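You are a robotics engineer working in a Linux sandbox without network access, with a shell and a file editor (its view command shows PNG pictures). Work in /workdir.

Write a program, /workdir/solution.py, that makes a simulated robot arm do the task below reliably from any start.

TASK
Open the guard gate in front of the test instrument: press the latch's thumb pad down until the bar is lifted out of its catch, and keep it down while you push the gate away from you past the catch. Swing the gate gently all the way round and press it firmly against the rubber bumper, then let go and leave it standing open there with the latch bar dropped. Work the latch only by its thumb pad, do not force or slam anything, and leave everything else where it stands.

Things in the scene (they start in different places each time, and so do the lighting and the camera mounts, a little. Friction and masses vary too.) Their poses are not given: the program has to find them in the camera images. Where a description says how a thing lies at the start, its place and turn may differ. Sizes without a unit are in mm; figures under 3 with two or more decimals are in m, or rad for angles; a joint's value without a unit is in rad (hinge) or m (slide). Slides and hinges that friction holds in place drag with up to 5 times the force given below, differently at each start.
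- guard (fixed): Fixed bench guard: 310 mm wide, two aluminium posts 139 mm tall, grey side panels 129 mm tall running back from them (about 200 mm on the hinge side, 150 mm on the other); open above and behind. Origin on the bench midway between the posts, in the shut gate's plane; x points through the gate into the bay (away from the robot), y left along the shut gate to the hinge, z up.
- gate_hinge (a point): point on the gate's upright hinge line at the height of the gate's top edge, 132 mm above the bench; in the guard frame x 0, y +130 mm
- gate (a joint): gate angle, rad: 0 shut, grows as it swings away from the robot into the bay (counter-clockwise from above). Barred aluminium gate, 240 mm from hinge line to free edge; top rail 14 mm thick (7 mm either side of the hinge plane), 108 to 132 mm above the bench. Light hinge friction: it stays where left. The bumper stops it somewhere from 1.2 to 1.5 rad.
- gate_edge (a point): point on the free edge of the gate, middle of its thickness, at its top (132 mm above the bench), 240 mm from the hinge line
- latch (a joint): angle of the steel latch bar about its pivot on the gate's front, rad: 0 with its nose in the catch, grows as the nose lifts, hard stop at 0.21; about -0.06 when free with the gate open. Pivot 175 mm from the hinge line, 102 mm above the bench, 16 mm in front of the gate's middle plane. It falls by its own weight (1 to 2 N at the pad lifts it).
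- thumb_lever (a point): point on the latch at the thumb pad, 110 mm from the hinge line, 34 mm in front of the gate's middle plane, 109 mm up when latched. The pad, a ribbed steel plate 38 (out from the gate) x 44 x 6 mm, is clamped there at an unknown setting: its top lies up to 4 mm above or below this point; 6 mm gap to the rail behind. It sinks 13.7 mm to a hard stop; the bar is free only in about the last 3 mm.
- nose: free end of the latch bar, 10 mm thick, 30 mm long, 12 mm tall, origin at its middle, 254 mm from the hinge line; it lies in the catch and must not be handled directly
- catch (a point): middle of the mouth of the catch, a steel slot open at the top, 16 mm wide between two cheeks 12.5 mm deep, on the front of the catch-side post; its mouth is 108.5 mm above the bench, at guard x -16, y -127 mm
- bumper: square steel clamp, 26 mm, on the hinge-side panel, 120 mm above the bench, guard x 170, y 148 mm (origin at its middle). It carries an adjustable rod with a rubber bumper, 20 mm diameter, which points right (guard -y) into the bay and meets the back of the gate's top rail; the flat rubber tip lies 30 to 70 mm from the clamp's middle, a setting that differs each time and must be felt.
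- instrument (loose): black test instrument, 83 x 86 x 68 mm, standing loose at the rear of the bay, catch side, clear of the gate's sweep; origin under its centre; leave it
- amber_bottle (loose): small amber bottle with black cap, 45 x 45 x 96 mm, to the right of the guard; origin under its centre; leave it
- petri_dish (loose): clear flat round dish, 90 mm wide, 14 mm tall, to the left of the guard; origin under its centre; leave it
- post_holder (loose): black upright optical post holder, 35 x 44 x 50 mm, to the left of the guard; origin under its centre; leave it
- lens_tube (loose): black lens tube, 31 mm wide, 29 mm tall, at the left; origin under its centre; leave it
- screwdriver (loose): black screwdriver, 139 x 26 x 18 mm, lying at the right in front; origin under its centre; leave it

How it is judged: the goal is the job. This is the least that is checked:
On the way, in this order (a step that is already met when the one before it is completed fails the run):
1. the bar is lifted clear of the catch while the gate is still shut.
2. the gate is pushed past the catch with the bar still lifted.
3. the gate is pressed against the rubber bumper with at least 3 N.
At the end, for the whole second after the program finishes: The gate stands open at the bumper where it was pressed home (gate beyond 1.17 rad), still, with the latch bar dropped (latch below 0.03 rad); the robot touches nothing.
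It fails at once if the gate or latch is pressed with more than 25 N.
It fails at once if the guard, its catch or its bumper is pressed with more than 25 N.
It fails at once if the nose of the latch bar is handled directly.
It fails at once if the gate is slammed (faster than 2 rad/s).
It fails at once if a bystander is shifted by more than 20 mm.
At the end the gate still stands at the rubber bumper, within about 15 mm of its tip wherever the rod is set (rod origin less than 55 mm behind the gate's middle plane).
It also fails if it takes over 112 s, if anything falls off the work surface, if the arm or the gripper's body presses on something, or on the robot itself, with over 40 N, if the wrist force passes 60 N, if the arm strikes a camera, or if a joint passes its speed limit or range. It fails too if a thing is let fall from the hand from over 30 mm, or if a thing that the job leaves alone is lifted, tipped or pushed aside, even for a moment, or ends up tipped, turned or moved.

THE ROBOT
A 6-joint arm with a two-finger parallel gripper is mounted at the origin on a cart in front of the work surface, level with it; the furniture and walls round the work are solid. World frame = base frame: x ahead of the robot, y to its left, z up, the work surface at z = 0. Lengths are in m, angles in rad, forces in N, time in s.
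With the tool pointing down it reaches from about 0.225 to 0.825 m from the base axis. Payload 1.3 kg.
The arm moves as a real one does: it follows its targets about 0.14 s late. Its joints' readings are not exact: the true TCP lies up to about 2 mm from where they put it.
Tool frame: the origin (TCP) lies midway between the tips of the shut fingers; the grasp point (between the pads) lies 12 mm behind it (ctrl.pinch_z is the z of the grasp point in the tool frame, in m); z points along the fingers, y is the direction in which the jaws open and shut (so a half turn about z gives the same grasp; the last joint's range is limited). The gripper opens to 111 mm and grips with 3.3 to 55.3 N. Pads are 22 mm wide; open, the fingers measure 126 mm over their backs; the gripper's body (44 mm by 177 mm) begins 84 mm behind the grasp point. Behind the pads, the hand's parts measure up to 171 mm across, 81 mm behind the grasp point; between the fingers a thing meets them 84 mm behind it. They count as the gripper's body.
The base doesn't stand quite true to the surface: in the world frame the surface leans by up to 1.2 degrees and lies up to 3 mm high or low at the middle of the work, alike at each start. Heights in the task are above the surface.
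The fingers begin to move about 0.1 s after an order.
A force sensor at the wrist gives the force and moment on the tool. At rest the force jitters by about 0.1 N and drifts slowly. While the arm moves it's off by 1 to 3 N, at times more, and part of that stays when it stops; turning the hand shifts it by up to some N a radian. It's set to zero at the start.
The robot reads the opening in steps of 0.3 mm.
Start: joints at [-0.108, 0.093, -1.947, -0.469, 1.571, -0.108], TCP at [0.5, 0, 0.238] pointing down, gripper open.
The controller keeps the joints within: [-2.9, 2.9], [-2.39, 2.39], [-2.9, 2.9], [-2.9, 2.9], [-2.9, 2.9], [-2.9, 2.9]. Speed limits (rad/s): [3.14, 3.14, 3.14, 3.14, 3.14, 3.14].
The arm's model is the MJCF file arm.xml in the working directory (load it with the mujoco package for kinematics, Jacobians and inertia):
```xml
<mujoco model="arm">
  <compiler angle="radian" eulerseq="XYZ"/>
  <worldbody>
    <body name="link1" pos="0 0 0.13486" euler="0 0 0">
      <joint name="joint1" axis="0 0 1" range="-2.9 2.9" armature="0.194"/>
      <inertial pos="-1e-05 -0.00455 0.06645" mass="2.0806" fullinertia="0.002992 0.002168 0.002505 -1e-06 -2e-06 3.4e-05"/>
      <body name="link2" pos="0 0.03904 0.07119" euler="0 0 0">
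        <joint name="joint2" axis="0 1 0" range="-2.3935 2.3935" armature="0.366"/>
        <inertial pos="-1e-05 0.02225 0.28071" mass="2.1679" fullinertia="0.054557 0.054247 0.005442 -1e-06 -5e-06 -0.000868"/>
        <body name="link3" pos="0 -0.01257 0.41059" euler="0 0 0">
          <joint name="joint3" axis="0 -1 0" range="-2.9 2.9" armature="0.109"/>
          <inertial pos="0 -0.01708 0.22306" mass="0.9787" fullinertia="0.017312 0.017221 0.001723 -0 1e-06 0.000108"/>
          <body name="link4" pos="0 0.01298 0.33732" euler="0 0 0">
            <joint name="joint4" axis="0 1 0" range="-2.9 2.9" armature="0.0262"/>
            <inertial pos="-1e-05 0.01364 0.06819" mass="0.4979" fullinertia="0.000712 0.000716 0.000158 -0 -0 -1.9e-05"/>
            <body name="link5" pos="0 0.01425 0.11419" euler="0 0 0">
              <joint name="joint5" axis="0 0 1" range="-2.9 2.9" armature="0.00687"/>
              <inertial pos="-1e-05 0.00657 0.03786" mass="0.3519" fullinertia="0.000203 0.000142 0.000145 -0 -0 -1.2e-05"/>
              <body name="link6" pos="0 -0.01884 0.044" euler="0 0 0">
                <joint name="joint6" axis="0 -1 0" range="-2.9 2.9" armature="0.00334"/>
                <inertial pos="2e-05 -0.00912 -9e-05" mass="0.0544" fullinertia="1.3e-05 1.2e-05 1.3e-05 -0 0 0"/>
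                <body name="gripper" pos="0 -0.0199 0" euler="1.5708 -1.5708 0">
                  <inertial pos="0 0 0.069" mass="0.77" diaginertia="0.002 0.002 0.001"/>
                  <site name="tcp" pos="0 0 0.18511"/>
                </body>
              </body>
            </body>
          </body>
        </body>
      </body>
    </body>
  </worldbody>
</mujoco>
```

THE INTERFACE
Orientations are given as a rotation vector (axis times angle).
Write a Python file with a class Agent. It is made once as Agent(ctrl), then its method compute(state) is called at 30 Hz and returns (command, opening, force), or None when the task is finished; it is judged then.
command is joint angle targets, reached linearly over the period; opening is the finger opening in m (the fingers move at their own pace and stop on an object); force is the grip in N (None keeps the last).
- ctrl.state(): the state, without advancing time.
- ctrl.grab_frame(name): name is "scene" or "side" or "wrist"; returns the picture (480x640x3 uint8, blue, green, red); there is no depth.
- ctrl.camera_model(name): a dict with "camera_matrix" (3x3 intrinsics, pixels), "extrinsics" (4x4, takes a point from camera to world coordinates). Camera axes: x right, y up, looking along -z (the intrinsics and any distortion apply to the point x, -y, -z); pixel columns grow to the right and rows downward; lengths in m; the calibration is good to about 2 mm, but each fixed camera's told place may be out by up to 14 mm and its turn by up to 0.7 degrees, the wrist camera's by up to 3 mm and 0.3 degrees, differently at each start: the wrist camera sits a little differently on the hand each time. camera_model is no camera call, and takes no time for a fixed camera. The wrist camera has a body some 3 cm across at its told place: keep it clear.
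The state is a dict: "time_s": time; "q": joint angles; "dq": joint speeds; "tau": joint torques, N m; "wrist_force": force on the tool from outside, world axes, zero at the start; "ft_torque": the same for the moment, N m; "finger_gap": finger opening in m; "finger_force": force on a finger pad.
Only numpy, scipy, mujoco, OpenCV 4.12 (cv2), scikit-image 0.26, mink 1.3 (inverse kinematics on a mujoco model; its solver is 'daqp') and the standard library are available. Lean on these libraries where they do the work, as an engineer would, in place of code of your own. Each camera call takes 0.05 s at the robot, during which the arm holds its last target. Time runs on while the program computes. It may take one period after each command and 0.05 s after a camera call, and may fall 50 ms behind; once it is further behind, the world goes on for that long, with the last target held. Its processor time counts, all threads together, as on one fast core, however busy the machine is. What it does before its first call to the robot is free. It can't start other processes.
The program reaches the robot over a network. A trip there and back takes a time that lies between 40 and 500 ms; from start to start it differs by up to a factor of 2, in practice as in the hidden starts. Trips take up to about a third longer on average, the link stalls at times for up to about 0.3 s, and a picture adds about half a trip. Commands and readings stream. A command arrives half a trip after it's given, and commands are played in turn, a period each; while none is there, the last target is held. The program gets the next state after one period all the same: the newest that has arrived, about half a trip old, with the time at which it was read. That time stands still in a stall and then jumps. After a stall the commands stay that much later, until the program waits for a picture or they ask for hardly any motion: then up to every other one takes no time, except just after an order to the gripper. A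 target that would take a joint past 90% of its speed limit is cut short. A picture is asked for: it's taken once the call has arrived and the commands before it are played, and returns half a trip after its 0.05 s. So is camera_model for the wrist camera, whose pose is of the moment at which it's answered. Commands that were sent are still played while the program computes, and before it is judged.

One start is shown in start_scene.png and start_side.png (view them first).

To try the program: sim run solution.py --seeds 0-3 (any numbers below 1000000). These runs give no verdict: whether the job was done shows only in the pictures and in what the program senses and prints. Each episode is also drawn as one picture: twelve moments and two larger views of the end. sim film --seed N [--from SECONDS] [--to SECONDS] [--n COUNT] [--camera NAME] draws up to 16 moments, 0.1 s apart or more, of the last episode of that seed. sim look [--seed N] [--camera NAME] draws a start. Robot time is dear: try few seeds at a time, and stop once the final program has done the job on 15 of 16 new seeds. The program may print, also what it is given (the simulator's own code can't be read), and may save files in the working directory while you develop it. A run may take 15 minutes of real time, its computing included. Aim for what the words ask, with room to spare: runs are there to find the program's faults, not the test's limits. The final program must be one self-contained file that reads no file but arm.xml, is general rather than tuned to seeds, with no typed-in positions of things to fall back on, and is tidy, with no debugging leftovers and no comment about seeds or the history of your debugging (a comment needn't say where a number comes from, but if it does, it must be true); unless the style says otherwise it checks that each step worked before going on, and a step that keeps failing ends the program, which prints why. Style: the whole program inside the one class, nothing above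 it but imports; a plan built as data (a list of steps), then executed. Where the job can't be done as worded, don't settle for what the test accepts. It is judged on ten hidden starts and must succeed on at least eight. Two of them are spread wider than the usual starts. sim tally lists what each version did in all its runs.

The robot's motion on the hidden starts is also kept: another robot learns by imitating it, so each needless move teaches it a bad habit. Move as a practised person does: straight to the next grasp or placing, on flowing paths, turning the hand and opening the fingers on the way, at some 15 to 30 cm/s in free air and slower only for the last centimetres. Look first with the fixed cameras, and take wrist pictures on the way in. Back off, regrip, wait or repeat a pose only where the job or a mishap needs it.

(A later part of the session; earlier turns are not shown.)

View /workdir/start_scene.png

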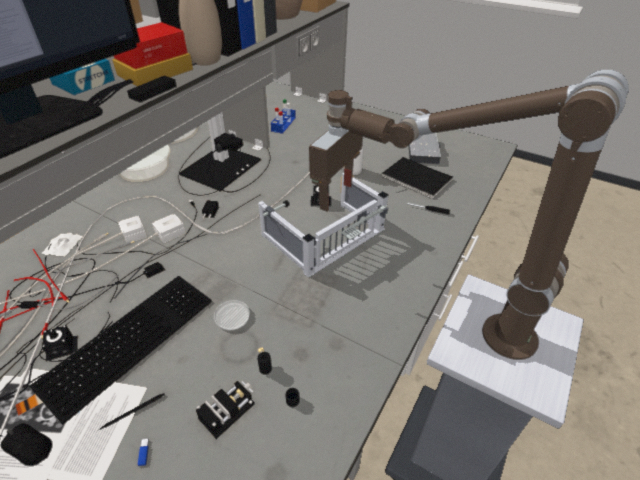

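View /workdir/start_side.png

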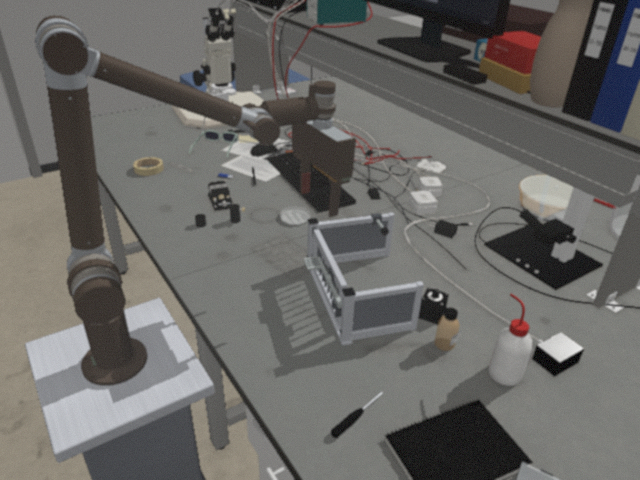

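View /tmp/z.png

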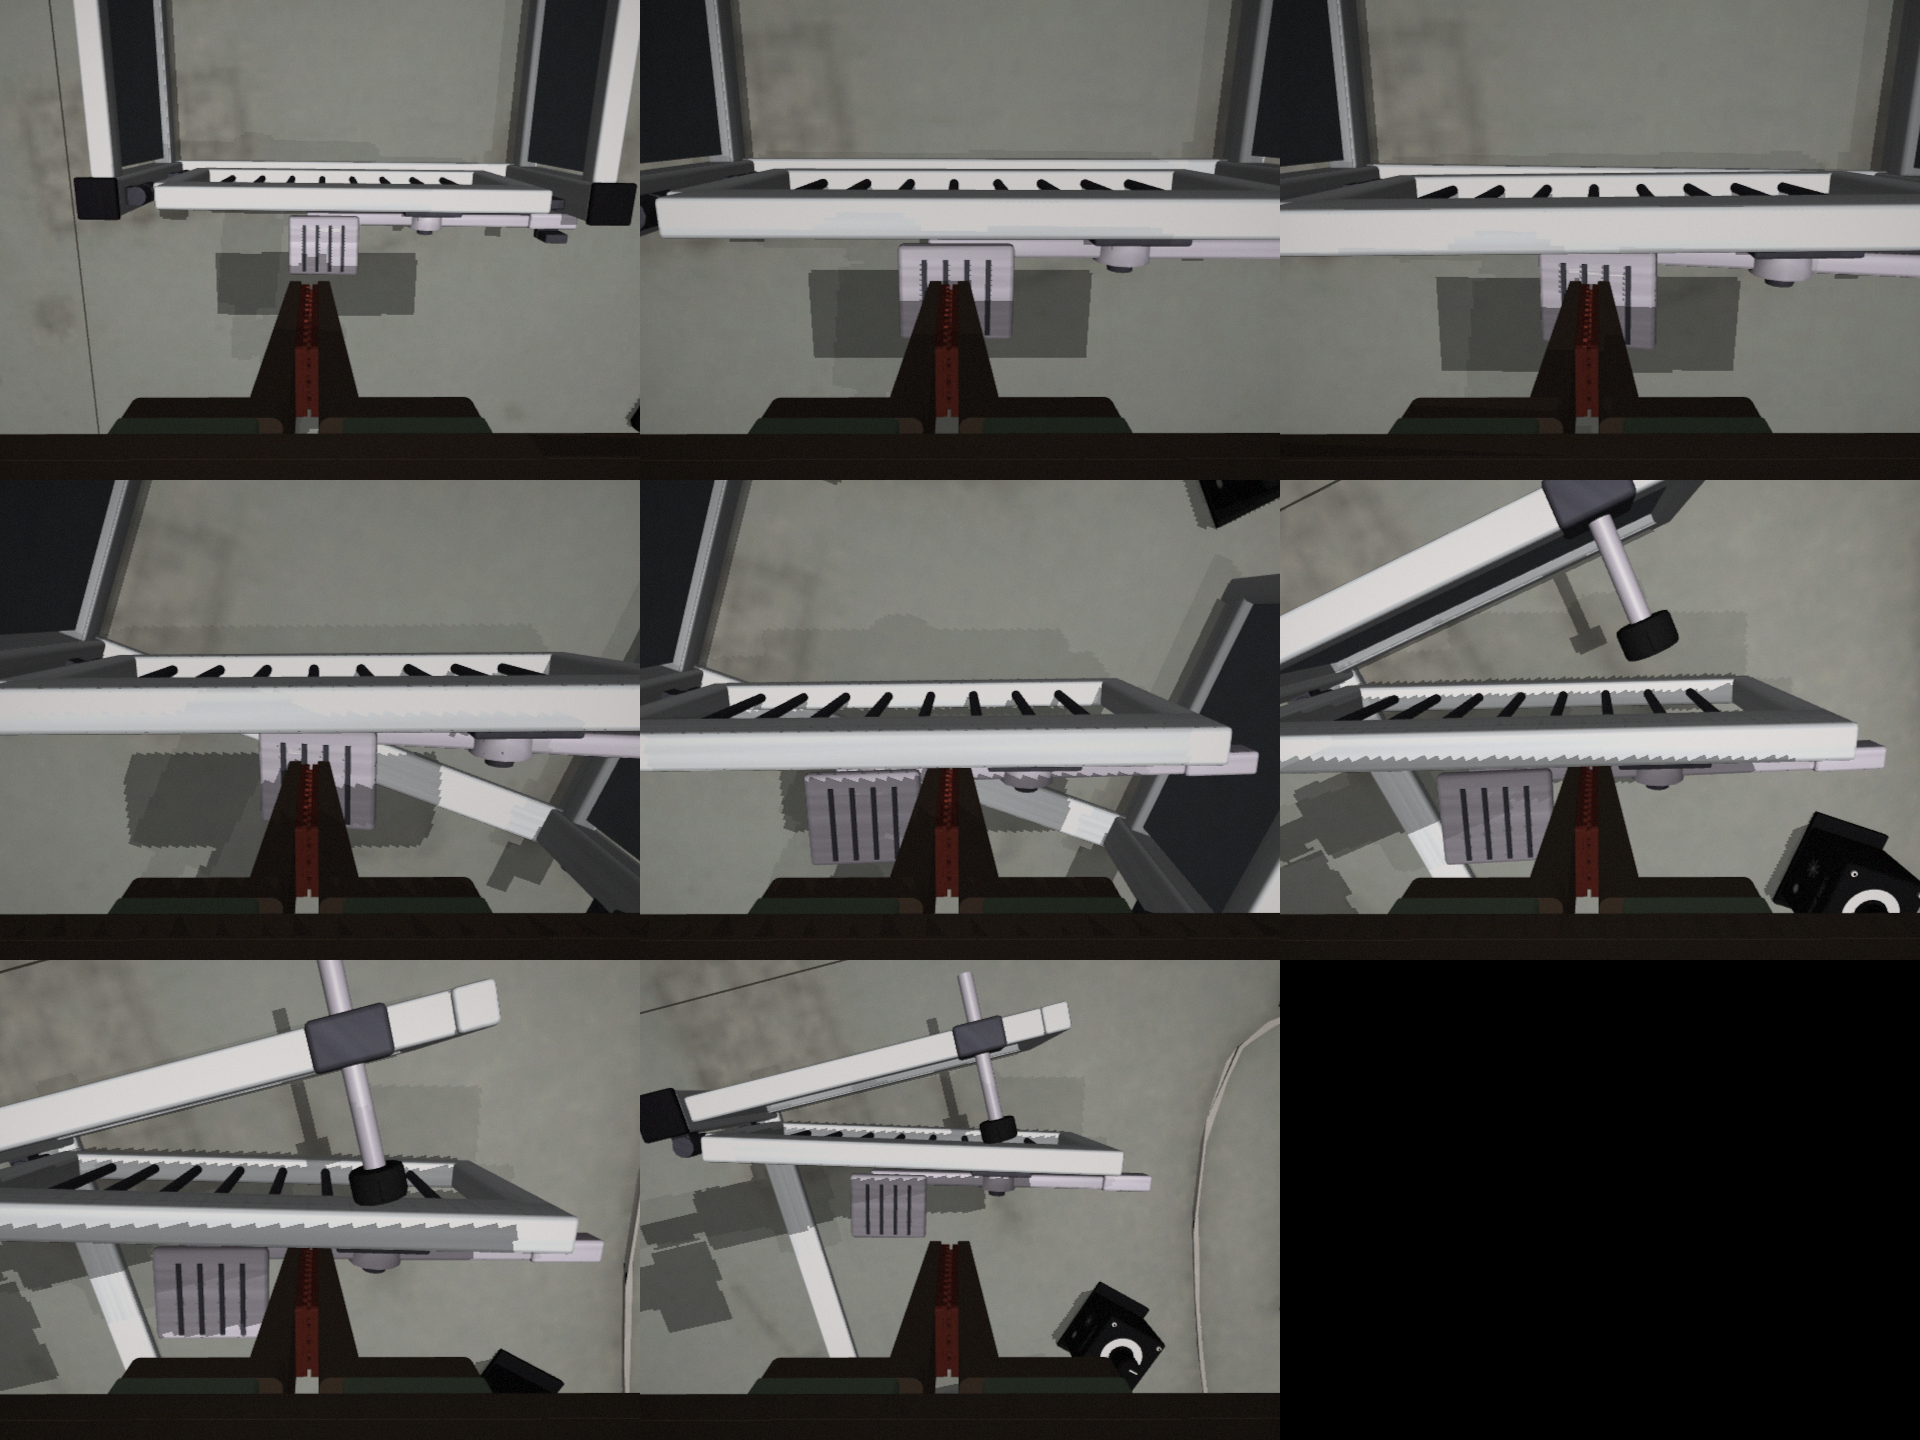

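```bash
cd /workdir; cat > /tmp/k.py <<'E'
import pickle,glob,numpy as np,mujoco
np.set_printoptions(precision=2,suppress=True,linewidth=190)
L=pickle.load(open(sorted(glob.glob('log/*.pkl'))[-1],'rb'))
m=mujoco.MjModel.from_xml_path('arm.xml');d=mujoco.MjData(m)
for i in (68,113,224,232,292,345,421,540,552,590):
    tag,st,q,T,M=L['log'][i]
    d.qpos[:]=st['q'];mujoco.mj_forward(m,d);J=np.zeros((3,6));mujoco.mj_jacSite(m,d,J,None,0)
    tau=np.mean([L['log'][j][1]['tau'] for j in range(i-2,i+2)],0)
    print(i,tag,'dq mrad',(q-st['q'])*1000,'tau-g',tau-d.qfrc_bias,'JtF',-J.T@st['wrist_force'],'F',st['wrist_force'])
for n,im,mm,st in L['pics'][2:]:
    d.qpos[:]=st['q'];mujoco.mj_forward(m,d);T=np.eye(4);T[:3,:3]=d.site_xmat[0].reshape(3,3);T[:3,3]=d.site_xpos[0]
    X=np.linalg.inv(T)@mm['extrinsics'];print(X[:3,3]*1000,X[:3,2]*1000)
E
python /tmp/k.py
```

View /workdir/pics/film_13_6.png

```text
68 hover dq mrad [-0.06 -0.16 -0.17 -0.    0.06 -0.07] tau-g [ 1.85 -5.72 -3.04 -0.99  0.14 -0.13] JtF [ 0.05  0.04 -0.08  0.04  0.02 -0.  ] F [ 0.09 -0.1   0.1 ]
113 down dq mrad [-3.05  4.68 -1.05 -1.96 -0.61 -0.1 ] tau-g [-1.47  5.67 -2.68 -1.   -0.1  -0.14] JtF [-0.15  0.09 -0.09  0.04 -0.08 -0.  ] F [0.09 0.35 0.18]
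224 held dq mrad [-1.33  2.08 -2.99  3.83  1.12 11.15] tau-g [-1.86  8.47 -4.09  0.02 -0.02 -0.1 ] JtF [-0.27  3.25 -1.75  0.86 -0.07  0.  ] F [-1.73  0.6   7.73]
232 held dq mrad [-1.28  2.07 -3.06  3.81  1.07 11.21] tau-g [-1.86  8.48 -4.09  0.01 -0.02 -0.12] JtF [-0.29  3.24 -1.66  0.82 -0.07  0.  ] F [-1.92  0.64  7.75]
292 drag dq mrad [ 0.69  4.12  3.99 10.27 -4.3  10.77] tau-g [-0.31 10.01 -0.48  1.99 -0.24 -0.12] JtF [-1.3   4.88 -2.21  1.04 -0.51  0.  ] F [-2.97  2.71 10.79]
345 up dq mrad [-8.72 12.28 17.69  6.87  9.04 -8.58] tau-g [-1.24  6.06  2.53  1.    0.16 -0.12] JtF [-0.05 -0.03  0.46 -0.22  0.    0.  ] F [-1.05  0.16  0.11]
421 swing dq mrad [ 1.07  0.72 -0.11  1.06  2.42 -4.57] tau-g [ 3.11  6.83  2.6   1.06  0.56 -0.13] JtF [ 1.28 -0.43  1.04 -0.5   0.5   0.  ] F [-1.98 -2.2  -0.44]
540 held2 dq mrad [ 7.7   2.46  3.29 -3.53 16.54 -0.87] tau-g [ 6.37  8.52  5.53 -0.1   1.16 -0.09] JtF [ 3.98  1.38  3.89 -2.17  1.67  0.  ] F [-12.48  -7.46   3.95]
552 held2 dq mrad [ 7.71  2.31  3.13 -3.75 16.55 -0.05] tau-g [ 6.35  8.56  5.57 -0.11  1.18 -0.1 ] JtF [ 3.99  1.39  3.92 -2.18  1.68  0.  ] F [-12.57  -7.48   3.98]
590 off dq mrad [-7.53 -4.54 -8.37 -8.18 13.05 -6.17] tau-g [ 0.96  3.06  1.03 -1.44  1.19 -0.09] JtF [ 3.13  0.75  3.4  -1.85  1.32  0.  ] F [-10.12  -5.89   2.6 ]
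[  65.48    2.49 -163.75] [ 230.52    0.96 -973.07]
[  65.48    2.48 -163.75] [ 230.47    1.04 -973.08]
[  65.46    2.5  -163.71] [ 230.57    1.06 -973.06]
[  65.48    2.47 -163.72] [ 230.53    1.03 -973.07]
[  65.46    2.51 -163.75] [ 230.44    1.15 -973.09]
[  65.49    2.48 -163.76] [ 230.48    1.02 -973.08]
[  65.52    2.47 -163.75] [ 230.46    1.02 -973.08]
[  65.48    2.49 -163.75] [ 230.47    1.03 -973.08]
```

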